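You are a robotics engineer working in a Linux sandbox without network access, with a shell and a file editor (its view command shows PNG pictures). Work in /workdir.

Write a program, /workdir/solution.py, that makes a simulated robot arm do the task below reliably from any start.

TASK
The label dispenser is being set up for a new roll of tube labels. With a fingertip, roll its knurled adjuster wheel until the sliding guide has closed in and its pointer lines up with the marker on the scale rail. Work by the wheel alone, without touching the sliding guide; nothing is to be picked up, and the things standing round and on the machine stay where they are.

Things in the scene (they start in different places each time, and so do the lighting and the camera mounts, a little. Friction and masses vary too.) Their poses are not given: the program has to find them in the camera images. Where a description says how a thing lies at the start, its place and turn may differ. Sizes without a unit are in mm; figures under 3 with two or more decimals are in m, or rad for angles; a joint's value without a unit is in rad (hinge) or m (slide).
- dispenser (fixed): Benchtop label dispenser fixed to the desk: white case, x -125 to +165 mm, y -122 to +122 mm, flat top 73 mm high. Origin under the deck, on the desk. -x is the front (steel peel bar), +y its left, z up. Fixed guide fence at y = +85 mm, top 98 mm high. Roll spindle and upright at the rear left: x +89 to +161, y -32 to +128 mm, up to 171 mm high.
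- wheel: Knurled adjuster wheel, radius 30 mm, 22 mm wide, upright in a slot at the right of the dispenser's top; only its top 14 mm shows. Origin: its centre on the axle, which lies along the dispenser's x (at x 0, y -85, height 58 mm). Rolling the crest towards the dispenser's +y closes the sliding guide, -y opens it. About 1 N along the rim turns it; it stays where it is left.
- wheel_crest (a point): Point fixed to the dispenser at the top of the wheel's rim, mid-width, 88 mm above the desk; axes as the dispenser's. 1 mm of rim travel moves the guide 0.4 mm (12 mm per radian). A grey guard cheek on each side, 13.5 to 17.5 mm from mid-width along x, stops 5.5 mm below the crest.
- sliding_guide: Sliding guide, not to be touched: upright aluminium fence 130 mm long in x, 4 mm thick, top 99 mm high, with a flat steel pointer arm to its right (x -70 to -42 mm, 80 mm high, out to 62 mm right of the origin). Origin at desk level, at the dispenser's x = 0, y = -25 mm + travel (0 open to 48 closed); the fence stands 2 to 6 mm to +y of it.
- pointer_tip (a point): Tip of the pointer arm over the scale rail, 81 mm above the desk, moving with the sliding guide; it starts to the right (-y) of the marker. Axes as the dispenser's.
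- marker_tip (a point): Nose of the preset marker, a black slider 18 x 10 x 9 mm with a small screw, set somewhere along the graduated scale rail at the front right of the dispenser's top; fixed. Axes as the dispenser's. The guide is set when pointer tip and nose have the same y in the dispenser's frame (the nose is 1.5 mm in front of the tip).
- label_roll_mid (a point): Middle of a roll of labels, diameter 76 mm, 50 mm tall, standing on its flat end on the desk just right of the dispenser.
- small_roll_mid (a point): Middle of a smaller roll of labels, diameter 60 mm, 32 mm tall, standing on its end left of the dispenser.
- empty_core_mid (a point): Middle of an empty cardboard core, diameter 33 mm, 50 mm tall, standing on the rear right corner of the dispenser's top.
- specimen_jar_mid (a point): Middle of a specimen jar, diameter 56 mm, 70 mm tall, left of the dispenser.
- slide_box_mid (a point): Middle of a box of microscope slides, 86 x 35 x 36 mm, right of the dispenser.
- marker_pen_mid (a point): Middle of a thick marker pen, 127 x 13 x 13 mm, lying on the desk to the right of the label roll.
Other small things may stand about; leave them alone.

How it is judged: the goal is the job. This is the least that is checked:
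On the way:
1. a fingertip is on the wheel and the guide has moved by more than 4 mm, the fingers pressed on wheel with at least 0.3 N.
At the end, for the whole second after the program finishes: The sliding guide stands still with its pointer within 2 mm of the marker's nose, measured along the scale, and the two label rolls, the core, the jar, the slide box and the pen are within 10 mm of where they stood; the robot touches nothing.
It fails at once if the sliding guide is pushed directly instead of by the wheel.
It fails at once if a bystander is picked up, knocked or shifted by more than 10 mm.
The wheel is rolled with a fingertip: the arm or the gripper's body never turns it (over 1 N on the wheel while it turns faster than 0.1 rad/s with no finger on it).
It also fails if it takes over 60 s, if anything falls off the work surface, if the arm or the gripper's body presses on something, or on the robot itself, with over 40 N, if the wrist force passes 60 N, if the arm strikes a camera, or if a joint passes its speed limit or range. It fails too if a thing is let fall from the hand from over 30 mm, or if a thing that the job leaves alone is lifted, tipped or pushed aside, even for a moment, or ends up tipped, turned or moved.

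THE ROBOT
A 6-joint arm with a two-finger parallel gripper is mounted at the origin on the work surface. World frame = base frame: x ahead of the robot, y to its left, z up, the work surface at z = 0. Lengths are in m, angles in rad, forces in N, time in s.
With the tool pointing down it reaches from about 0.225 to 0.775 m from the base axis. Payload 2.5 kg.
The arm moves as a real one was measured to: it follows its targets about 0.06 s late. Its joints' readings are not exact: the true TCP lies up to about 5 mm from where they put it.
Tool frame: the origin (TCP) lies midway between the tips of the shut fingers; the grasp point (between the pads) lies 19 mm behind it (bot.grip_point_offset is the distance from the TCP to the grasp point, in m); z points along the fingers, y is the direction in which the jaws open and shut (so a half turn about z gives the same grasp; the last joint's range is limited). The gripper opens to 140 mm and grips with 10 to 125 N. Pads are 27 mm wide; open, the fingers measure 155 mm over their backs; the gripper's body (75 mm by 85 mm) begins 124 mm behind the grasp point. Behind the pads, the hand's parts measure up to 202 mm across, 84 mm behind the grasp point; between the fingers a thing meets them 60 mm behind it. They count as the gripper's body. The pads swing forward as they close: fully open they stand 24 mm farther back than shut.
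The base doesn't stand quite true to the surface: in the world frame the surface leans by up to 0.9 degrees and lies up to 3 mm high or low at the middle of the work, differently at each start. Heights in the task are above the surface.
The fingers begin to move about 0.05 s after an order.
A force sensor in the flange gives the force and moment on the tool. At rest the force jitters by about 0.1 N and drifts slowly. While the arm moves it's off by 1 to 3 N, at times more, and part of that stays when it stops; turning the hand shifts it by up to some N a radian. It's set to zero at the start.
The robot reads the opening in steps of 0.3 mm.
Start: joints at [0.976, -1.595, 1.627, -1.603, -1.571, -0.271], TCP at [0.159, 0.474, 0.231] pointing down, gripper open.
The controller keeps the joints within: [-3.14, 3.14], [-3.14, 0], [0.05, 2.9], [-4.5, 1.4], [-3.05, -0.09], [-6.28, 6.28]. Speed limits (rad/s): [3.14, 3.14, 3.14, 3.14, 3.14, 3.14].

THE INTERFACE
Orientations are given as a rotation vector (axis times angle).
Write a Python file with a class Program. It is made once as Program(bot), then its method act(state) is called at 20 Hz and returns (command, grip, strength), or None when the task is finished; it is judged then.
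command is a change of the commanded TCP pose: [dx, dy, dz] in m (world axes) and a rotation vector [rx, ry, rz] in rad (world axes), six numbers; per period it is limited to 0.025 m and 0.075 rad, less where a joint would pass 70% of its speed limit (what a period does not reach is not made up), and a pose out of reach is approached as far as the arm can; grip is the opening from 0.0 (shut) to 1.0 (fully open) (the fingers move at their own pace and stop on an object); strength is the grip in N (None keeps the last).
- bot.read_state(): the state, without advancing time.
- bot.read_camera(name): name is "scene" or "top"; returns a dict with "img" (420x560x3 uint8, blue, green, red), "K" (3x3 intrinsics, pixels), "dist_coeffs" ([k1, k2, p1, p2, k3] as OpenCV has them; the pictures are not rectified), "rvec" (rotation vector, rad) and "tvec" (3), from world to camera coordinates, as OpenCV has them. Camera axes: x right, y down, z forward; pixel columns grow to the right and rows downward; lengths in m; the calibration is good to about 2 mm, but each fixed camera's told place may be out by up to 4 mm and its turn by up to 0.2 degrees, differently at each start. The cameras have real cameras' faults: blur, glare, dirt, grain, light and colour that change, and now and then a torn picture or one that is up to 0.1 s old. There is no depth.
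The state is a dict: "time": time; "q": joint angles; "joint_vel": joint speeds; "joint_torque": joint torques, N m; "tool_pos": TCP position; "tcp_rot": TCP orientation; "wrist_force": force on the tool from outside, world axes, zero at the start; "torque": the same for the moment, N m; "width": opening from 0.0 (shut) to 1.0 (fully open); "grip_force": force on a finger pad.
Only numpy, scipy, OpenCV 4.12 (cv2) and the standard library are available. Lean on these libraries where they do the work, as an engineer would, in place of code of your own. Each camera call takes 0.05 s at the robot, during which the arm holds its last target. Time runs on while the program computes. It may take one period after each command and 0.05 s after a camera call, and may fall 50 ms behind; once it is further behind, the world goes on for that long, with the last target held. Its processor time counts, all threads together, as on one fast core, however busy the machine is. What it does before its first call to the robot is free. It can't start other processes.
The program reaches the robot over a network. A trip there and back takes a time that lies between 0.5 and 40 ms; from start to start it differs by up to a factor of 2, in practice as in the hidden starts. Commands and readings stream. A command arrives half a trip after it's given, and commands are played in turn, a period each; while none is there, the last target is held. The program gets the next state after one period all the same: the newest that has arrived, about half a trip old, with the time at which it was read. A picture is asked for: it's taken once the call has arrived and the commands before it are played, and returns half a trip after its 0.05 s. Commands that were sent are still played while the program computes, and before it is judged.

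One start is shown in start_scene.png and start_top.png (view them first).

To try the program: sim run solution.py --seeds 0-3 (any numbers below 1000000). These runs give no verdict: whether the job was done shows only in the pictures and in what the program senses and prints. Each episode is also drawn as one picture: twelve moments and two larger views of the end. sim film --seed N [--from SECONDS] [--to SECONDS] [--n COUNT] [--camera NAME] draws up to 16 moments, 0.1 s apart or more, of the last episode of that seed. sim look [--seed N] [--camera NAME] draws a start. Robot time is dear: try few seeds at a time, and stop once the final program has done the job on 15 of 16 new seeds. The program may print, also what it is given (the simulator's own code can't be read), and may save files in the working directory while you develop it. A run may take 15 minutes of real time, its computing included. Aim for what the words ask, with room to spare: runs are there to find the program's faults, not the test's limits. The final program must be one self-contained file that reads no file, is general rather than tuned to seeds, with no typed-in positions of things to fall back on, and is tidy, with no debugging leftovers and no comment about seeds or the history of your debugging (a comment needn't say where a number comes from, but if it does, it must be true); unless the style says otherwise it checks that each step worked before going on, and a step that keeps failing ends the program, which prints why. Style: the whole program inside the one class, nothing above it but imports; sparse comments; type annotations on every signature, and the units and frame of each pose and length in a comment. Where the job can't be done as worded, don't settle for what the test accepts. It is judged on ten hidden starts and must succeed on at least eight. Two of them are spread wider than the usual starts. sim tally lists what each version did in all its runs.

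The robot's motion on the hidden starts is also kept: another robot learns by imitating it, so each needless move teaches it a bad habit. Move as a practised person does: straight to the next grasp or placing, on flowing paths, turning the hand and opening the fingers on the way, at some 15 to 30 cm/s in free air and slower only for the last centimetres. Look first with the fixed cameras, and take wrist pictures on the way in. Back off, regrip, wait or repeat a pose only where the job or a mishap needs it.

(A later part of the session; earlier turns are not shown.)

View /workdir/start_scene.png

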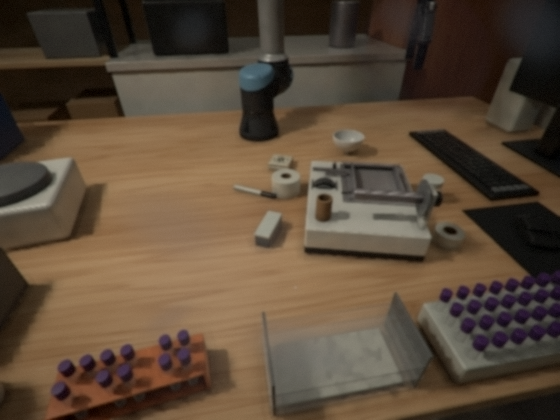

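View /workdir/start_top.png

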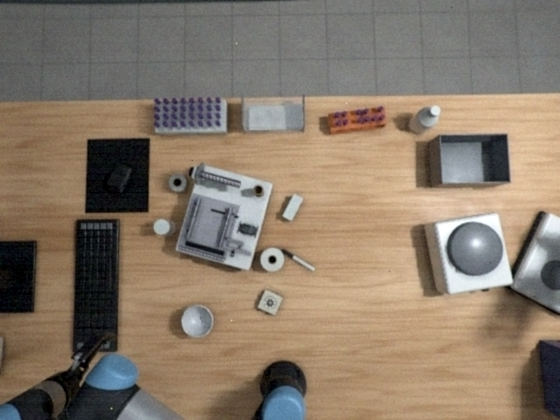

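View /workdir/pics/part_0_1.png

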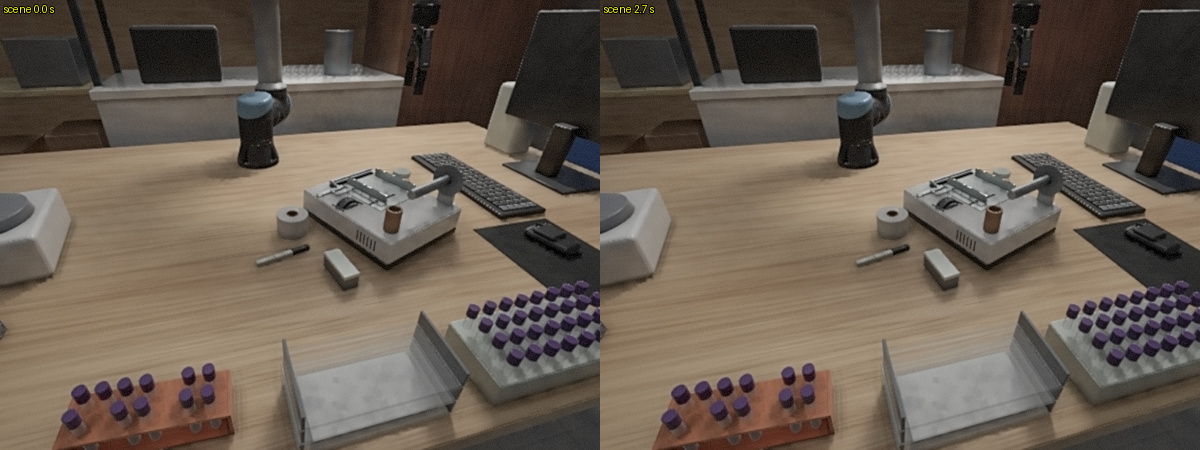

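```bash
cd /workdir; cat > lib.py <<'E'
import numpy as np,cv2,pickle,glob
def load(f):
    d=pickle.load(open(f,'rb')); o={}
    for n in ('top','scene'):
        c=dict(d[n][0]); c['frames']=np.array([x['img'] for x in d[n]]); c['img']=c['frames'].astype(np.float32).mean(0); o[n]=c
    return o
def proj(cam,P):
    P=np.asarray(P,float); R=cv2.Rodrigues(np.asarray(cam['rvec'],float))[0]
    q=P@R.T+cam['tvec']; u=q[...,:2]/q[...,2:]; r=(u**2).sum(-1,keepdims=True); k=cam['dist_coeffs']
    u=u*(1+k[0]*r+k[1]*r*r); K=cam['K']
    return u*[K[0,0],K[1,1]]+K[:2,2]
def rect(cam,pose,xs,ys,z,img=None,interp=cv2.INTER_CUBIC):
    X,Y=np.meshgrid(xs,ys,indexing='ij'); c,s=np.cos(pose[2]),np.sin(pose[2])
    P=np.stack([pose[0]+c*X-s*Y,pose[1]+s*X+c*Y,np.full_like(X,z)+(pose[3] if len(pose)>3 else 0)],-1)
    u=proj(cam,P).astype(np.float32)
    return cv2.remap(cam['img'] if img is None else img,u[...,0],u[...,1],interp)
E
cat > v2.py <<'E'
from lib import *
poses=[];T=[]
for f in sorted(glob.glob('data/c*.pkl')):
    cam=load(f)['top']; best=(-1,)
    xs=np.arange(-.14,.18,.003); ys=np.arange(-.14,.14,.003); X,Y=np.meshgrid(xs,ys,indexing='ij')
    t=np.full(X.shape,.3,np.float32); t[(X>-.125)&(X<.165)&(abs(Y)<.122)]=1; t[(X>-.125)&(X<.05)&(Y>-.045)&(Y<.11)]=.7
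    t[(abs(X)<.016)&(abs(Y+.085)<.027)]=.2; t[(abs(X+.095)<.008)&(Y>-.04)&(Y<.09)]=.1
    g=np.arange(-.45,.45,.003)
    for a in np.radians(np.arange(-50,50,1)):
        im=rect(cam,(.55,0,a),g,g,.075)[...,0].copy()
        r=cv2.matchTemplate(im,t,cv2.TM_CCOEFF_NORMED); _,m,_,l=cv2.minMaxLoc(r)
        if m>best[0]:
            x,y=g[l[1]]-xs[0],g[l[0]]-ys[0]; best=(m,.55+np.cos(a)*x-np.sin(a)*y,np.sin(a)*x+np.cos(a)*y,a)
    print(np.round(best,3)); poses.append(best[1:])
    im=rect(cam,best[1:],np.arange(.18,-.14,-.0006),np.arange(.144,-.144,-.0006),.075)
    T.append(np.clip(im*230/np.percentile(im,95),0,255).astype(np.uint8))
np.save('poses.npy',poses)
cv2.imwrite('o.png',np.vstack([np.hstack(T[:4]),np.hstack(T[4:8])]))
E
python3 v2.py
```

View /workdir/o.png

```text
[ 0.654  0.495 -0.109  0.052]
[ 0.652  0.556  0.016 -0.262]
[0.579 0.465 0.227 0.367]
[ 0.596  0.537  0.171 -0.14 ]
[0.731 0.497 0.15  0.105]
[ 0.659  0.506 -0.002 -0.175]
[ 0.639  0.544  0.049 -0.332]
[ 0.726  0.602  0.038 -0.052]
```

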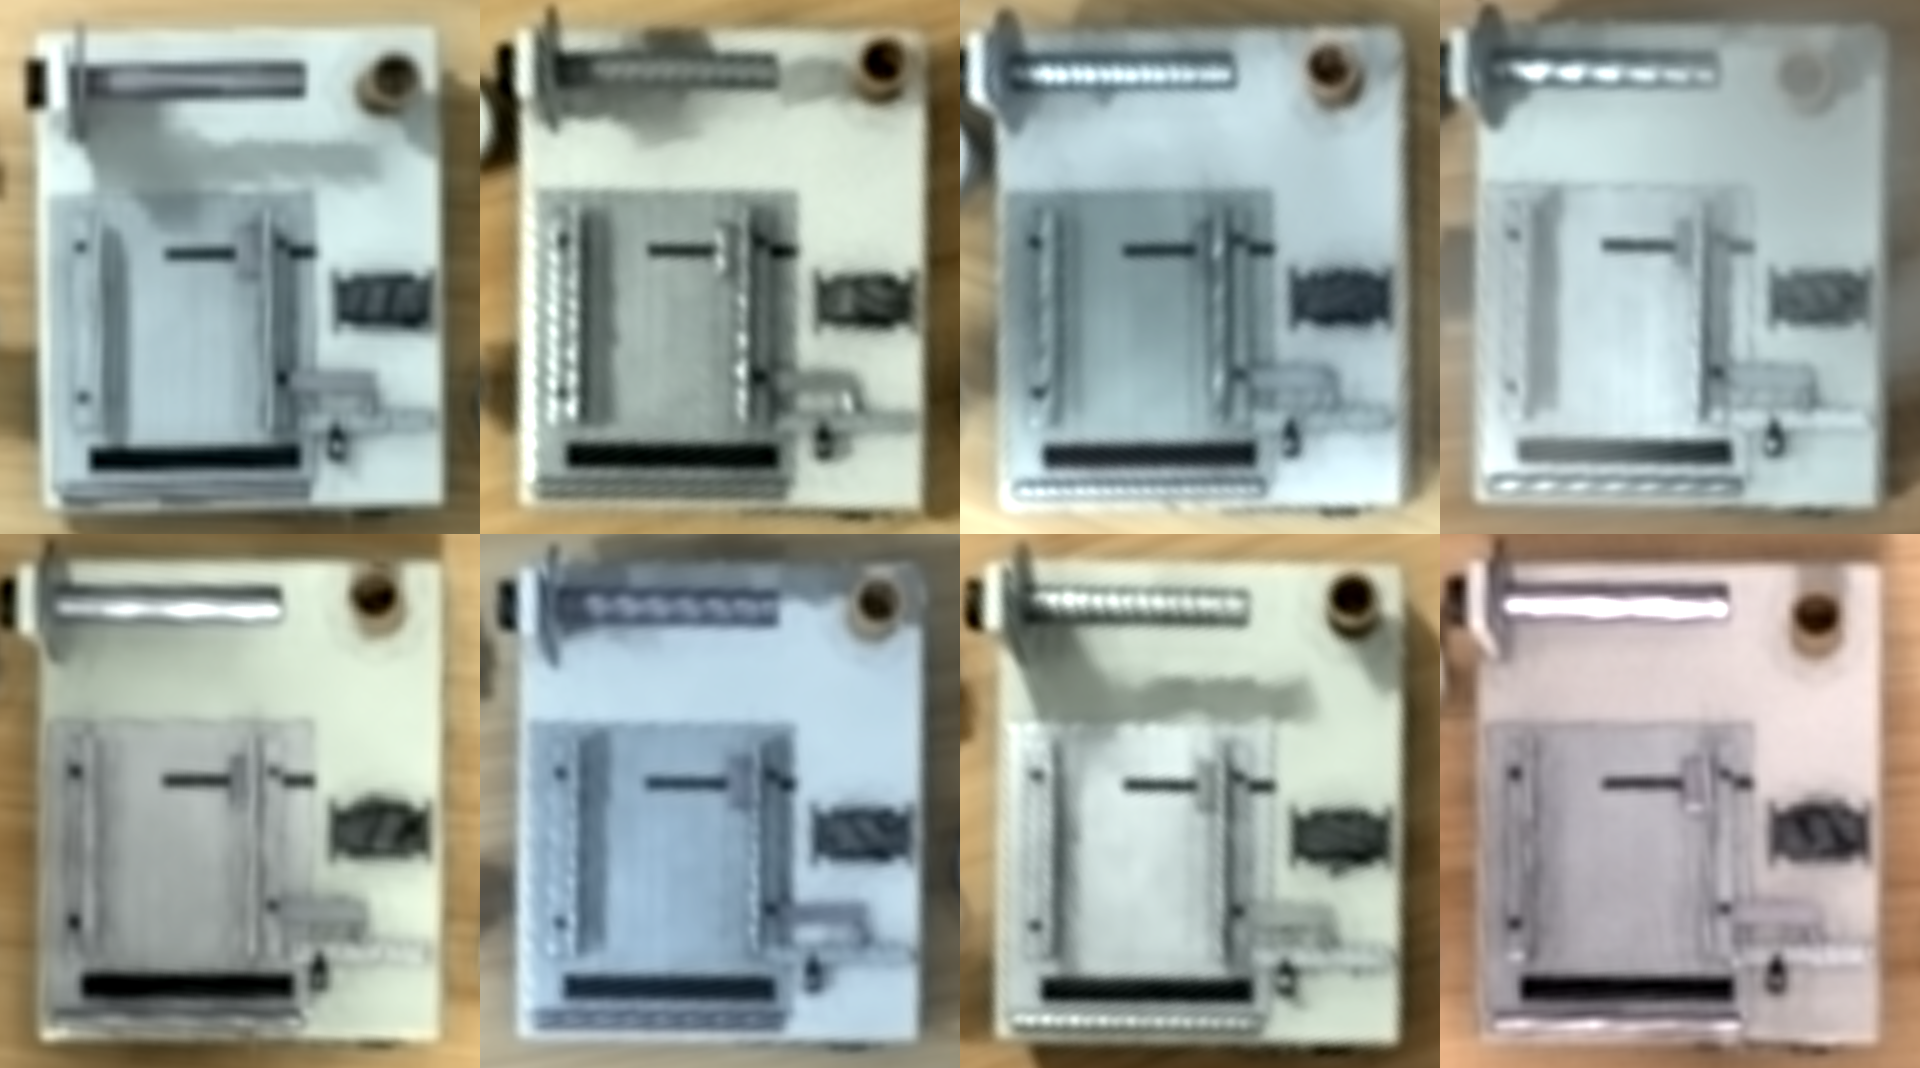

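```bash
cd /workdir; mkdir -p looks; time (for s in $(seq 100 179); do p=$(sim look --seed $s --camera top | awk '{print $2}'); mv $p looks/top_$s.png; done); ls looks | wc -l
```

```text
80

real	6m18.974s
user	0m2.967s
sys	0m0.835s
```

```bash
cd /workdir; cat > v3.py <<'E'
from lib import *
from scipy.optimize import minimize
base=load('data/c00.pkl')['top']
cams=[load(f)['top'] for f in sorted(glob.glob('data/c*.pkl'))]
rv=np.mean([c['rvec'] for c in cams],0); tv=np.mean([c['tvec'] for c in cams],0)
for f in sorted(glob.glob('looks/top*')):
    cams.append(dict(K=base['K'],dist_coeffs=base['dist_coeffs'],rvec=rv,tvec=tv,img=cv2.imread(f).astype(np.float32)))
poses=[]
xs=np.arange(-.14,.18,.003); ys=np.arange(-.14,.14,.003); X,Y=np.meshgrid(xs,ys,indexing='ij')
t=np.full(X.shape,.3,np.float32); t[(X>-.125)&(X<.165)&(abs(Y)<.122)]=1; t[(X>-.125)&(X<.065)&(Y>-.045)&(Y<.115)]=.7
t[(abs(X)<.016)&(abs(Y+.085)<.027)]=.2; t[(abs(X+.095)<.007)&(Y>-.035)&(Y<.09)]=.1
for cam in cams:
    best=(-1,); g=np.arange(-.5,.5,.003)
    for a in np.radians(np.arange(-50,50,1.5)):
        im=rect(cam,(.55,0,a),g,g,.075,cam['img'][...,0].copy())
        r=cv2.matchTemplate(im,t,cv2.TM_CCOEFF_NORMED); _,m,_,l=cv2.minMaxLoc(r)
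        if m>best[0]:
            x,y=g[l[1]]-xs[0],g[l[0]]-ys[0]; best=(m,.55+np.cos(a)*x-np.sin(a)*y,np.sin(a)*x+np.cos(a)*y,a)
    cam['pose']=np.array(best[1:]+(0,)); cam['m']=best[0]
P=np.array([list(c['pose'])+[c['m']] for c in cams]); print(P.min(0),P.max(0),np.sort(P[:,4])[:10])
# congealing
xs=np.arange(.18,-.14,-.001); ys=np.arange(.144,-.144,-.001); X,Y=np.meshgrid(xs,ys,indexing='ij')
for c in cams:
    g=c['img'].mean(2); c['hp']=g/cv2.GaussianBlur(g,(0,0),3)-1
W=((abs(Y)<.13)&(X>-.135)&(X<.075)&~((Y>-.1)&(Y<.01)&(X<-.035)&(X>-.088))&~((abs(Y+.02)<.03)&(abs(X)<.07))&~((Y<-.04)&(Y>-.08)&(X<-.07)&(X>-.1)))|((abs(Y)<.13)&(X>.075)&(X<.175)&(Y<-.112))|((Y<-.04)&(X>.16))
for it in range(4):
    M=np.mean([rect(c,c['pose'],xs,ys,.075,c['hp']) for c in cams],0)
    gx,gy=np.gradient(M,-.001)
    J=np.stack([gx,gy,gy*X-gx*Y,gx*X+gy*Y,M,np.ones_like(M)],-1)[W]
    D=[]
    for c in cams:
        for k in range(3):
            r=rect(c,c['pose'],xs,ys,.075,c['hp'])[W]
            s=np.linalg.lstsq(J,r,rcond=None)[0]; d=-s[:4]/s[4]; a=c['pose'][2]
            dz=-d[3]*-1.16*-1
            cp=-cv2.Rodrigues(c['rvec'])[0].T@c['tvec']
            c['pose']+=[np.cos(a)*d[0]-np.sin(a)*d[1],np.sin(a)*d[0]+np.cos(a)*d[1],d[2],0]
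            pos=np.array([*c['pose'][:2],.075+c['pose'][3]]); pos+= (cp-pos)*d[3]*.8
            c['pose'][[0,1,3]]=pos-[0,0,.075]
    print(np.std([c['pose'][3] for c in cams]),np.mean([c['pose'][3] for c in cams[:8]]))
print([c['pose'].round(4) for c in cams[:8]])
for c in cams: c.pop('frames',None)
pickle.dump(cams,open('cams.pkl','wb'))
xs=np.arange(.18,-.14,-.00033); ys=np.arange(.144,-.144,-.00033)
M=np.mean([rect(c,c['pose'],xs,ys,.075)/np.median(rect(c,c['pose'],xs[::9],ys[::9],.075),(0,1)) for c in cams],0)
cv2.imwrite('o.png',np.clip(M*170,0,255))
E
python3 v3.py
```

View /workdir/o.png

```text
[ 0.45983269 -0.14709372 -0.40142573  0.          0.445806  ] [0.65179508 0.22480133 0.41015237 0.         0.73923022] [0.445806   0.457073   0.47137001 0.48410034 0.50374442 0.52465141
 0.52675939 0.5424211  0.54912156 0.55275345]
0.01352680784503925 0.0006222561312043458
0.028544708445259904 0.00047589458391471273
0.098378350970522 0.0005112748129239494
0.11283739935045028 0.0004918100707441732
[array([ 0.4934, -0.1109,  0.0675, -0.0049]), array([ 0.5555,  0.0136, -0.2661, -0.0009]), array([0.466 , 0.2252, 0.3739, 0.0059]), array([ 0.5387,  0.1695, -0.153 ,  0.0064]), array([ 4.991e-01,  1.506e-01,  1.022e-01, -3.000e-04]), array([ 0.5066, -0.0031, -0.1832, -0.0047]), array([ 0.5427,  0.0491, -0.3417,  0.001 ]), array([ 0.6025,  0.0389, -0.0571,  0.0015])]
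/workdir/v3.py:24: RuntimeWarning: invalid value encountered in divide
  g=c['img'].mean(2); c['hp']=g/cv2.GaussianBlur(g,(0,0),3)-1
/workdir/v3.py:45: RuntimeWarning: divide by zero encountered in divide
  M=np.mean([rect(c,c['pose'],xs,ys,.075)/np.median(rect(c,c['pose'],xs[::9],ys[::9],.075),(0,1)) for c in cams],0)
/workdir/v3.py:45: RuntimeWarning: invalid value encountered in divide
  M=np.mean([rect(c,c['pose'],xs,ys,.075)/np.median(rect(c,c['pose'],xs[::9],ys[::9],.075),(0,1)) for c in cams],0)
[ WARN:0@118.078] global loadsave.cpp:1063 imwrite_ Unsupported depth image for selected encoder is fallbacked to CV_8U.
```

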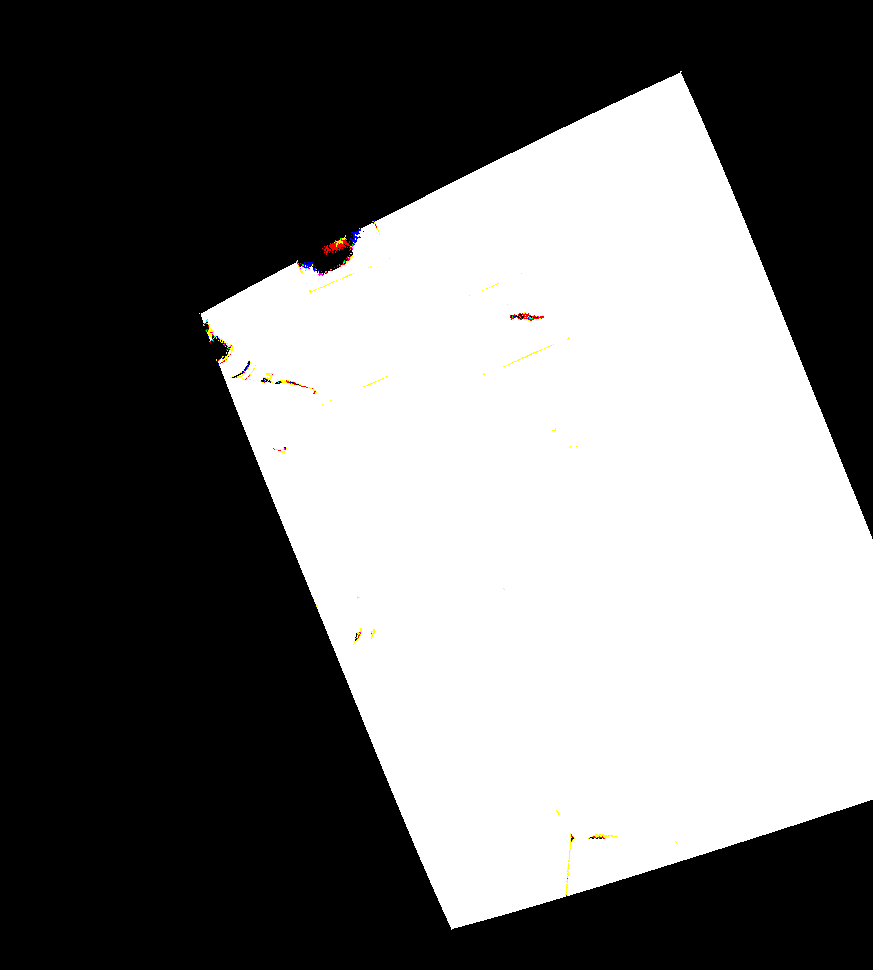

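```bash
cd /workdir; python3 - <<'E'
s=open('v3.py').read()
s=s.replace("g/cv2.GaussianBlur(g,(0,0),3)-1","(g+3)/(cv2.GaussianBlur(g,(0,0),3)+3)-1")
s=s.replace("d=-s[:4]/s[4];","d=np.clip(-s[:4]/max(s[4],.3),[-.002,-.002,-.015,-.005],[.002,.002,.015,.005]); c['cc']=np.corrcoef(r,M[W])[0,1];")
s=s.replace("print([c['pose']","print(np.sort([c['cc'] for c in cams]).round(2),[i for i,c in enumerate(cams) if c['cc']<.6]); pickle.dump(cams,open('allcams.pkl','wb')); cams=[c for c in cams if c['cc']>.6]\nprint([c['pose']")
open('v3.py','w').write(s)
E
python3 v3.py
```

View /workdir/o.png

```text
[ 0.45983269 -0.14709372 -0.40142573  0.          0.445806  ] [0.65179508 0.22480133 0.41015237 0.         0.73923022] [0.445806   0.457073   0.47137001 0.48410034 0.50374442 0.52465141
 0.52675939 0.5424211  0.54912156 0.55275345]
0.009384561970826388 0.0006256744050729401
0.011382794895194875 0.00036568419009377386
0.011462306834307729 0.00039432539158089537
0.011495893708788401 0.00038010316831318947
[0.2  0.21 0.22 0.79 0.8  0.82 0.84 0.85 0.85 0.86 0.86 0.86 0.87 0.87
 0.87 0.88 0.88 0.88 0.88 0.88 0.88 0.89 0.89 0.89 0.89 0.89 0.89 0.9
 0.9  0.9  0.9  0.9  0.9  0.9  0.9  0.9  0.9  0.9  0.9  0.9  0.9  0.91
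 0.91 0.91 0.91 0.91 0.91 0.91 0.91 0.92 0.92 0.92 0.92 0.92 0.92 0.92
 0.92 0.92 0.92 0.92 0.92 0.92 0.92 0.92 0.92 0.93 0.93 0.93 0.93 0.93
 0.93 0.93 0.93 0.93 0.93 0.93 0.93 0.93 0.93 0.93 0.94 0.94 0.94 0.94
 0.94 0.94 0.95 0.95] [40, 59, 66]
[array([ 0.4934, -0.1109,  0.0676, -0.005 ]), array([ 0.5555,  0.0136, -0.266 , -0.001 ]), array([0.466 , 0.2252, 0.3739, 0.0058]), array([ 0.5387,  0.1695, -0.153 ,  0.0063]), array([ 0.4991,  0.1506,  0.1022, -0.0005]), array([ 0.5066, -0.0031, -0.1831, -0.0048]), array([ 0.5427,  0.0491, -0.3416,  0.0009]), array([ 0.6025,  0.0389, -0.0571,  0.0014])]
[ WARN:0@114.505] global loadsave.cpp:1063 imwrite_ Unsupported depth image for selected encoder is fallbacked to CV_8U.
```

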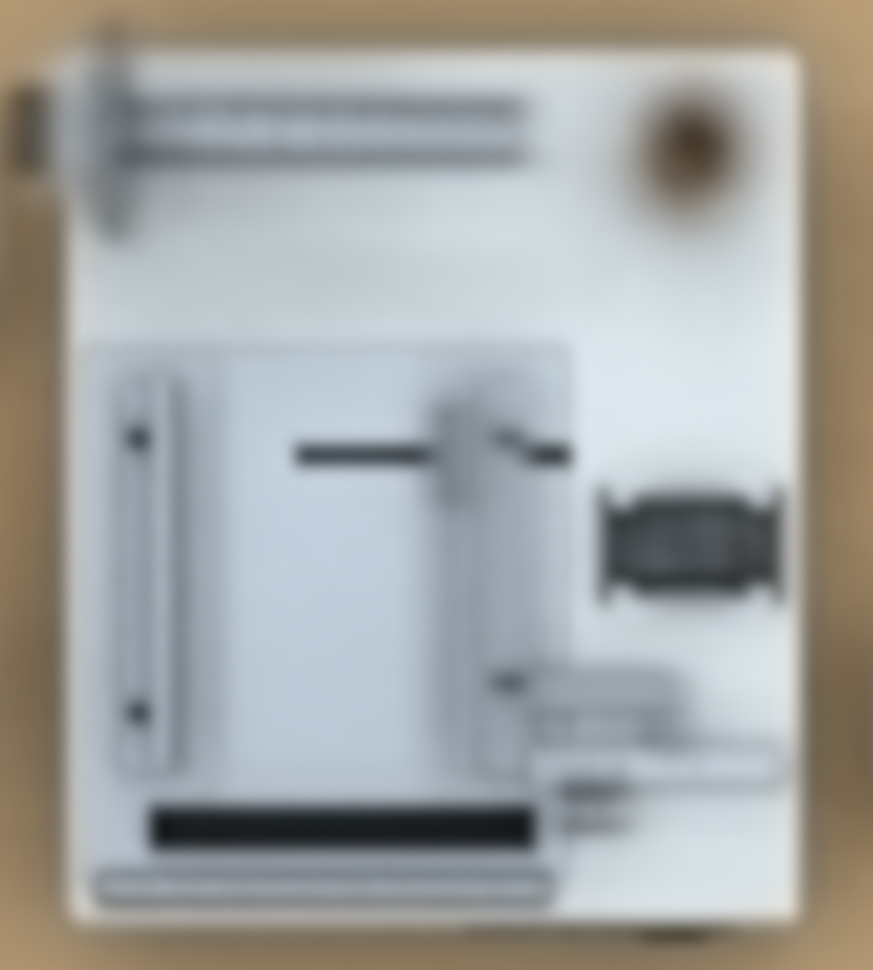

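```bash
cd /workdir; cat > v4.py <<'E'
from lib import *
cams=pickle.load(open('cams.pkl','rb')); al=pickle.load(open('allcams.pkl','rb'))
cv2.imwrite('o2.png',np.hstack([al[i]['img'] for i in (40,59,66)]).astype(np.uint8))
def congeal(key,x0,x1,y0,y1,z,mask,init):
    xs=np.arange(x0,x1,-.001); ys=np.arange(y0,y1,-.0005); X,Y=np.meshgrid(xs,ys,indexing='ij'); W=mask(X,Y)
    sh=np.arange(-.02,.02,.00025)
    S=[np.array([rect(c,c['pose'],xs,ys+s,z,c['hp'])[W] for s in sh]) for c in cams]
    S=[(s-s.mean(1,keepdims=True))/s.std(1,keepdims=True) for s in S]
    M=S[init][len(sh)//2]
    for it in range(4):
        I=[np.argmax(s@M) for s in S]; M=np.mean([s[i] for s,i in zip(S,I)],0)
    for c,i in zip(cams,I): c[key]=sh[i]
    print(key,np.sort(sh[I]*1000).round(1))
congeal('g',.07,-.07,.01,-.09,.079,lambda X,Y:((Y>-.04)&(X>.02)&(X<.05)&(Y<-.005))|((X<-.036)&(X>-.064)&((Y<-.06)|((Y>-.036)&(Y<-.018)))),0)
congeal('m',-.075,-.105,-.045,-.072,.08,lambda X,Y:X<1,0)
pickle.dump(cams,open('cams.pkl','wb'))
xs=np.arange(.08,-.11,-.0002); ys=np.arange(.06,-.125,-.0002); T=[]
for key in 'gm':
    M=np.mean([rect(c,c['pose'],xs,ys+c[key],.08,c['img'].mean(2),cv2.INTER_LANCZOS4)/np.median(rect(c,c['pose'],xs[::9],ys[::9],.075)) for c in cams],0)
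    np.save('avg_'+key,M)
    M=M+1.0*(M-cv2.GaussianBlur(M,(0,0),12))
    im=cv2.cvtColor(np.clip((M-.3)*260,0,255).astype(np.uint8),cv2.COLOR_GRAY2BGR)
    for y in range(60,-125,-10):
        u=int((60-y)*5); cv2.line(im,(u,0),(u,8),(0,0,255)); cv2.putText(im,str(y),(u-10,20),0,.4,(0,0,255))
    for x in range(80,-110,-10):
        u=int((80-x)*5); cv2.line(im,(0,u),(8,u),(0,0,255)); cv2.putText(im,str(x),(10,u+4),0,.4,(0,0,255))
    T.append(im)
cv2.imwrite('o.png',np.hstack(T))
E
python3 v4.py
```

View /workdir/o.png

View /workdir/o2.png

```text
g [-8.2 -7.  -6.7 -6.5 -6.  -6.  -5.7 -5.7 -5.7 -5.5 -5.2 -5.2 -5.  -5.
 -4.7 -4.7 -4.5 -4.5 -4.5 -4.2 -3.7 -3.7 -3.7 -3.5 -3.5 -3.5 -3.2 -3.
 -2.7 -2.7 -2.5 -2.5 -2.2 -2.2 -2.  -2.  -1.7 -1.7 -1.7 -1.5 -1.5 -1.2
 -1.2 -1.2 -1.2 -1.  -1.  -0.7 -0.7 -0.7 -0.7 -0.5 -0.2  0.   0.3  0.3
  0.3  0.3  0.5  1.   1.   1.   1.5  1.8  1.8  1.8  2.   2.   2.3  2.5
  2.8  2.8  2.8  3.   3.   3.3  3.5  3.5  4.   4.3  4.3  4.5  4.5  4.5
  4.8]
m [-10.   -9.   -8.5  -8.2  -7.7  -6.7  -6.2  -6.   -5.5  -5.5  -5.   -5.
  -4.7  -3.7  -3.7  -3.5  -3.2  -3.2  -3.   -2.5  -2.   -2.   -1.7  -1.7
  -1.7  -1.5  -0.7  -0.5   0.    1.    1.    1.    1.3   1.8   2.3   2.3
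   2.5   2.8   3.3   3.5   3.8   4.    4.5   4.5   4.5   5.    5.3   5.5
   5.8   6.    6.3   6.3   6.5   6.5   6.8   6.8   6.8   7.3   7.5   8.8
   8.8   8.8   9.5   9.5   9.5   9.8   9.8  10.3  10.3  10.5  10.8  11.3
  11.3  11.5  11.8  11.8  12.   12.3  12.3  12.5  13.   13.3  13.5  13.5
  13.8]
```

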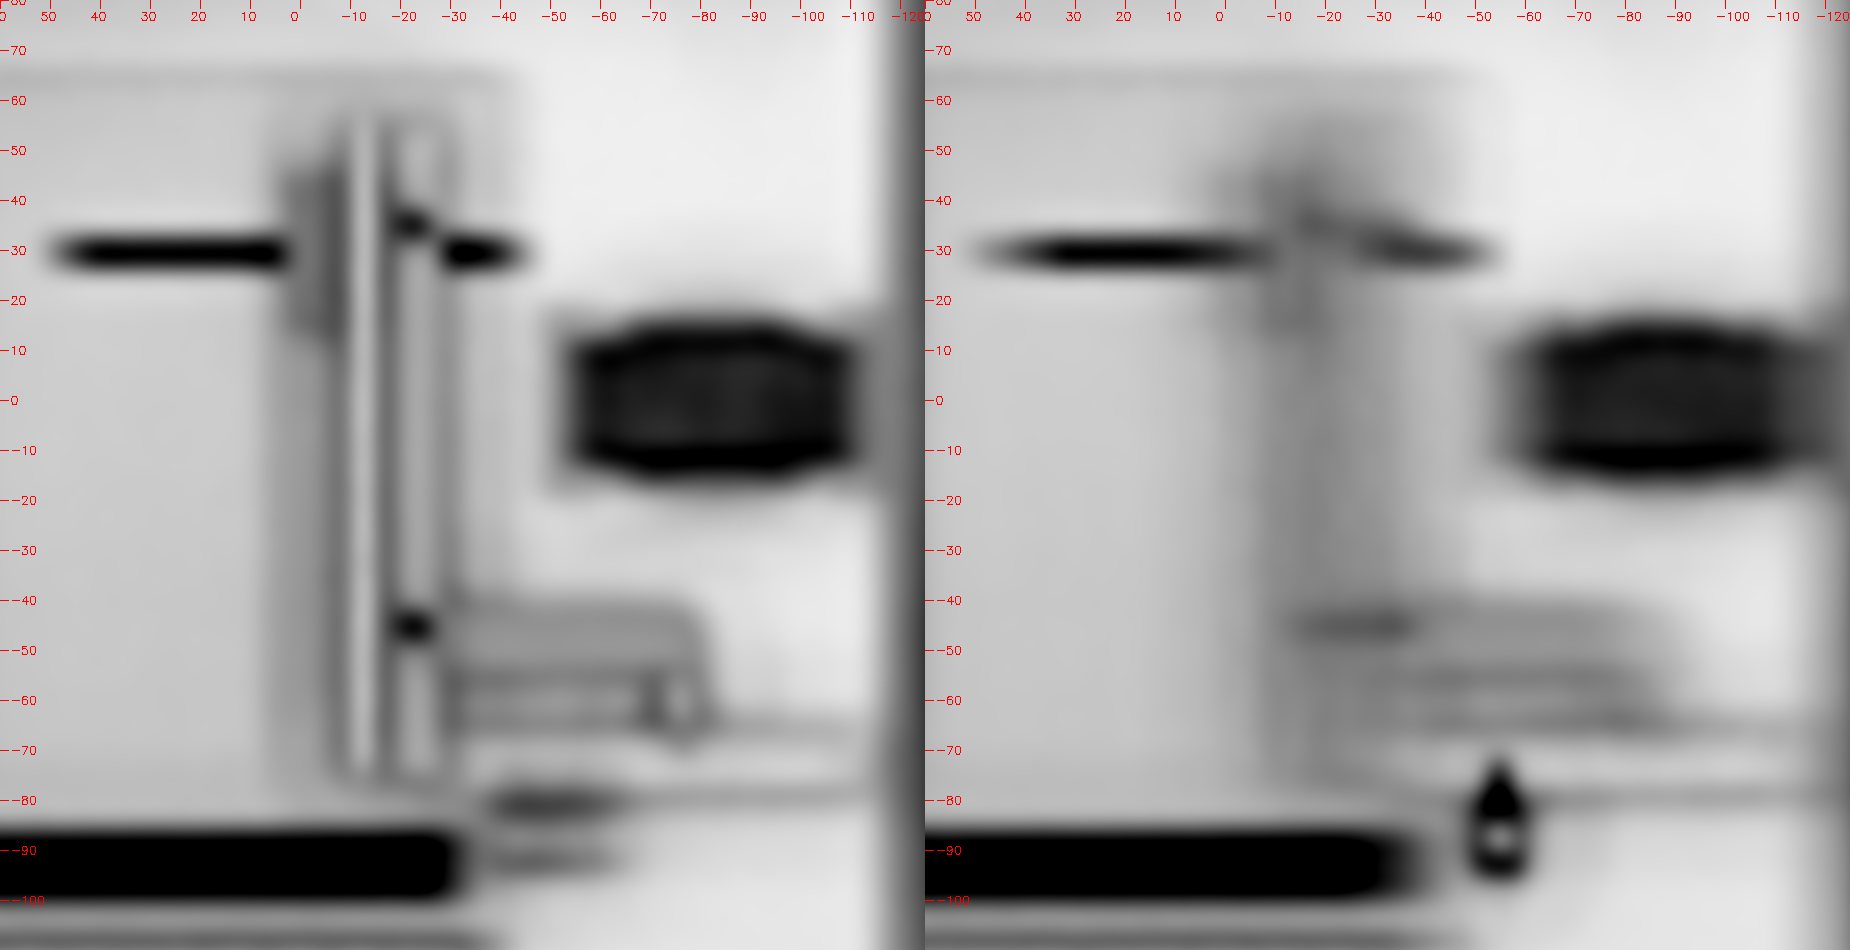

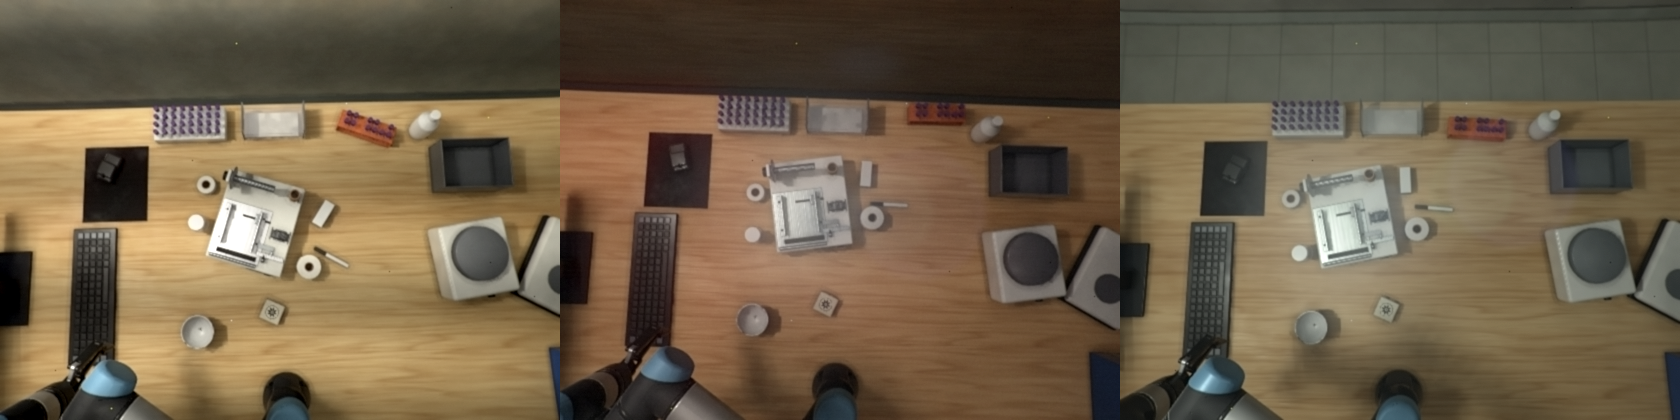

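```bash
cd /workdir; cat > v5.py <<'E'
from lib import *
np.set_printoptions(linewidth=200,precision=2,suppress=True)
cams=pickle.load(open('cams.pkl','rb'))
M=np.load('avg_g.npy'); xs=np.arange(80,-110,-.2); ys=np.arange(60,-125,-.2)
a=M[(xs<-30)&(xs>-80)][:,(ys<-55)&(ys>-95)]
cv2.imwrite('o.png',cv2.resize(cv2.normalize(a,None,0,255,cv2.NORM_MINMAX).astype(np.uint8),None,fx=4,fy=4))
sel=np.arange(len(ys))[(ys<-66)&(ys>-88)][::5]; print('   ',ys[sel])
for x in (-46,-50,-58,-62,-66,-68,-70,-72): print(x,M[np.argmin(abs(xs-x)),sel])
F={'slotL':(.037,.022,.014,-.006),'scr1':(.043,.022,-.016,-.037),'scr2':(-.037,-.053,-.015,-.031),'arm':(-.036,-.072,-.062,-.09),'fence':(.01,-.035,-.004,-.021)}
sh=np.arange(-.006,.006,.0001); E={}
for k,(x0,x1,y0,y1) in F.items():
    xs=np.arange(x0,x1,-.001); ys=np.arange(y0,y1,-.001); z=.097 if k=='fence' else .079
    T=np.mean([rect(c,c['pose'],xs,ys+c['g'],z,c['hp']) for c in cams],0).ravel(); e=[]
    for c in cams:
        e.append(sh[np.argmax([np.corrcoef(T,rect(c,c['pose'],xs,ys+c['g']+s,z,c['hp']).ravel())[0,1] for s in sh])]*1000)
    E[k]=np.array(e)
A=np.array(list(E.values())); med=np.median(A,0)
for k in E:
    o=np.median([E[j] for j in E if j!=k],0); d=E[k]-o; print(k,d.std(),np.sort(abs(d))[[42,75,80,82,84]],np.corrcoef(d,[c['pose'][1] for c in cams])[0,1],np.polyfit([c['pose'][1] for c in cams],d,1))
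E
python3 v5.py
```

View /workdir/o.png

```text
    [-66. -67. -68. -69. -70. -71. -72. -73. -74. -75. -76. -77. -78. -79. -80. -81. -82. -83. -84. -85. -86. -87.]
-46 [0.87 0.87 0.87 0.87 0.87 0.87 0.87 0.87 0.87 0.87 0.87 0.88 0.89 0.91 0.94 0.98 1.01 1.04 1.07 1.1  1.12 1.13]
-50 [0.87 0.87 0.87 0.86 0.86 0.86 0.86 0.86 0.86 0.86 0.86 0.86 0.87 0.88 0.9  0.93 0.97 1.   1.04 1.07 1.09 1.11]
-58 [0.8  0.78 0.75 0.73 0.72 0.73 0.74 0.77 0.8  0.82 0.84 0.84 0.84 0.84 0.85 0.87 0.9  0.94 0.97 1.01 1.03 1.05]
-62 [0.8  0.77 0.74 0.72 0.71 0.71 0.72 0.75 0.78 0.81 0.82 0.83 0.82 0.81 0.81 0.82 0.84 0.87 0.9  0.93 0.95 0.97]
-66 [0.84 0.82 0.81 0.8  0.78 0.78 0.78 0.78 0.79 0.79 0.8  0.8  0.81 0.81 0.82 0.83 0.85 0.87 0.89 0.91 0.92 0.94]
-68 [0.92 0.92 0.91 0.9  0.89 0.88 0.87 0.86 0.85 0.84 0.84 0.84 0.85 0.86 0.88 0.9  0.91 0.93 0.94 0.95 0.96 0.97]
-70 [0.99 0.99 0.99 0.98 0.97 0.96 0.95 0.94 0.93 0.92 0.91 0.91 0.92 0.93 0.95 0.96 0.98 0.99 1.   1.01 1.01 1.02]
-72 [1.02 1.03 1.03 1.03 1.03 1.02 1.01 1.   0.99 0.99 0.98 0.98 0.98 0.99 1.   1.01 1.02 1.03 1.04 1.04 1.04 1.05]
slotL 1.6851792384621762 [0.9  2.9  4.9  5.55 5.85] -0.3379057628314618 [-6.67  1.02]
scr1 0.7416711701067239 [0.5  1.4  1.5  1.7  2.95] 0.04189799736345934 [ 0.36 -0.34]
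scr2 1.0849585006334999 [0.7  1.75 2.1  2.45 2.9 ] 0.6196332596888325 [ 7.87 -0.01]
arm 2.3694016881613003 [1.15 3.8  6.75 6.75 6.9 ] -0.0003636682708061176 [-0.01 -0.79]
fence 2.401389159672751 [0.85 5.8  6.4  6.95 7.7 ] 0.052059956427597476 [ 1.46 -0.06]
```

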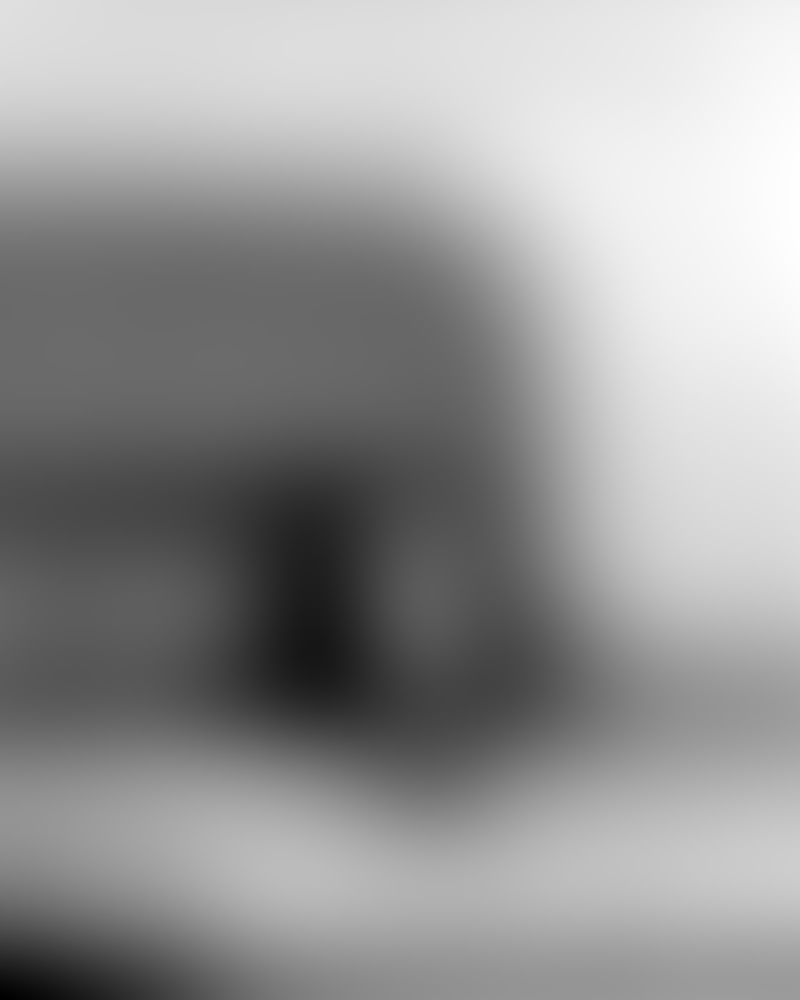

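```bash
cd /workdir; cat > vis.py <<'E'
import numpy as np,cv2
from scipy.optimize import minimize
from scipy.spatial.transform import Rotation as Rot
CASE=[(-125,165,-122,122,73,0.),(-118,66,-44,117,76,-.2),(-100.5,-86,-32.5,94.5,84,-1.6),(27.5,32.5,0,46,76,-1.2),(-13,13,-113,-57,80,-1.2),(-17,17,-102,-68,80,-1.2),
      (32.5,37.5,96.5,101.5,79,-1.2),(-57.5,-52.5,96.5,101.5,79,-1.2)]
def paint(boxes,xs,ys,bg):
    X,Y=np.meshgrid(xs,ys,indexing='ij'); v=np.full(X.shape,bg,np.float32); Z=np.full(X.shape,73.); st=xs[1]-xs[0]
    for x0,x1,y0,y1,z,s in boxes:
        cov=np.clip(np.minimum(X-x0,x1-X)/st+.5,0,1)*np.clip(np.minimum(Y-y0,y1-Y)/st+.5,0,1)
        v+=(cov*(s-v)).astype(np.float32); Z[(X>x0-5)&(X<x1+5)&(Y>y0-5)&(Y<y1+5)]=z
    return np.stack([X,Y,Z],-1),v
def band(v,st,a=2.5,b=9.): return cv2.GaussianBlur(v,(0,0),a/st)-cv2.GaussianBlur(v,(0,0),b/st)
def proj(cam,P):
    q=P@cv2.Rodrigues(np.asarray(cam['rvec'],float))[0].T+np.ravel(cam['tvec']); u=q[...,:2]/q[...,2:]; r=(u**2).sum(-1,keepdims=True); k=cam['dist_coeffs']; K=np.asarray(cam['K'])
    return (u*(1+k[0]*r+k[1]*r*r)*[K[0,0],K[1,1]]+K[:2,2]).astype(np.float32)
def sample(cam,img,pose,P):
    c,s=np.cos(pose[2]),np.sin(pose[2])
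    u=proj(cam,P/1000@np.array([[c,s,0],[-s,c,0],[0,0,1]])+[pose[0],pose[1],0])
    return cv2.remap(img,u,None,cv2.INTER_CUBIC)
g=np.arange(-220,221,4.); _,v=paint(CASE,g,g,-.7); TC=band(v,4,4,14)
AN=np.arange(-72,73,3); n=len(g)//2
TS=[cv2.warpAffine(TC,cv2.getRotationMatrix2D((n,n),float(a),1),TC.shape) for a in AN]
PF,v=paint(CASE,np.arange(-140,180,2.),np.arange(-136,137,2.),-.7); TF=band(v,2)
X,Y=PF[...,0],PF[...,1]
WF=~((X>70)&(Y>-60))&~((X>85)&(X<155)&(Y>-112))&~((X>-84)&(X<60)&(Y>-48)&(Y<12))&~((X>-102)&(X<-34)&(Y>-112)&(Y<-36))
def locate(cam):
    L=np.log(cam['img'][...,0]+12).astype(np.float32)
    xs=np.arange(100,1000,4.); ys=np.arange(-600,600,4.); P,_=paint([],xs,ys,0)
    im=band(sample(cam,L,(0,0,0),P),4,3,14); best=(-1,)
    for a,t in zip(AN,TS):
        _,m,_,l=cv2.minMaxLoc(cv2.matchTemplate(im,t,cv2.TM_CCORR))
        if m>best[0]: best=(m,xs[l[1]+n]/1000,ys[l[0]+n]/1000,np.radians(a))
    hp=L-cv2.GaussianBlur(L,(0,0),2.9); p0=np.array(best[1:]); Pm=PF[WF][None]; T=TF[WF]
    f=lambda d:-np.corrcoef(T,sample(cam,hp,p0+d*[.001,.001,.01],Pm)[0])[0,1]
    r=minimize(f,np.zeros(3),method='Nelder-Mead',options=dict(initial_simplex=np.vstack([np.zeros(3),2*np.eye(3)]),xatol=.03,fatol=1e-4))
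    return p0+r.x*[.001,.001,.01],-r.fun
if __name__=='__main__':
    import pickle,time
    cams=pickle.load(open('allcams.pkl','rb')); D=[]
    for c in cams:
        t=time.process_time(); c['p'],c['q']=locate(c); t=time.process_time()-t
        cp=-cv2.Rodrigues(c['rvec'])[0].T@c['tvec']; pos=np.array([*c['pose'][:2],.075+c['pose'][3]]); pos+=(cp-pos)*(.075-pos[2])/(cp[2]-pos[2])
        D.append([*(c['p'][:2]-pos[:2])*1000,np.degrees(c['p'][2]-c['pose'][2]),c['q']])
    D=np.array(D); ok=np.array([c['cc']>.6 for c in cams]); print(t,D[ok].mean(0),D[ok].std(0),abs(D[ok]).max(0),np.sort(D[:,3])[:8],D[~ok])
    pickle.dump(cams,open('allcams.pkl','wb'))
E
python3 vis.py
```

```text
0.1919791119999985 [0.09827159 0.68213813 0.09591916 0.83759932] [0.65206542 0.42403587 0.08203625 0.03074845] [1.83263972 1.90536556 0.32099963 0.88061463] [0.69477263 0.73744696 0.75562843 0.75649282 0.7582932  0.76044157
 0.761107   0.77166382] [[ 47.83607147 -12.42652307   0.90156087   0.80488287]
 [ 65.80328614   9.7214772   -0.46563794   0.69477263]
 [ 47.26257023  10.31840677   0.76325561   0.75562843]]
```

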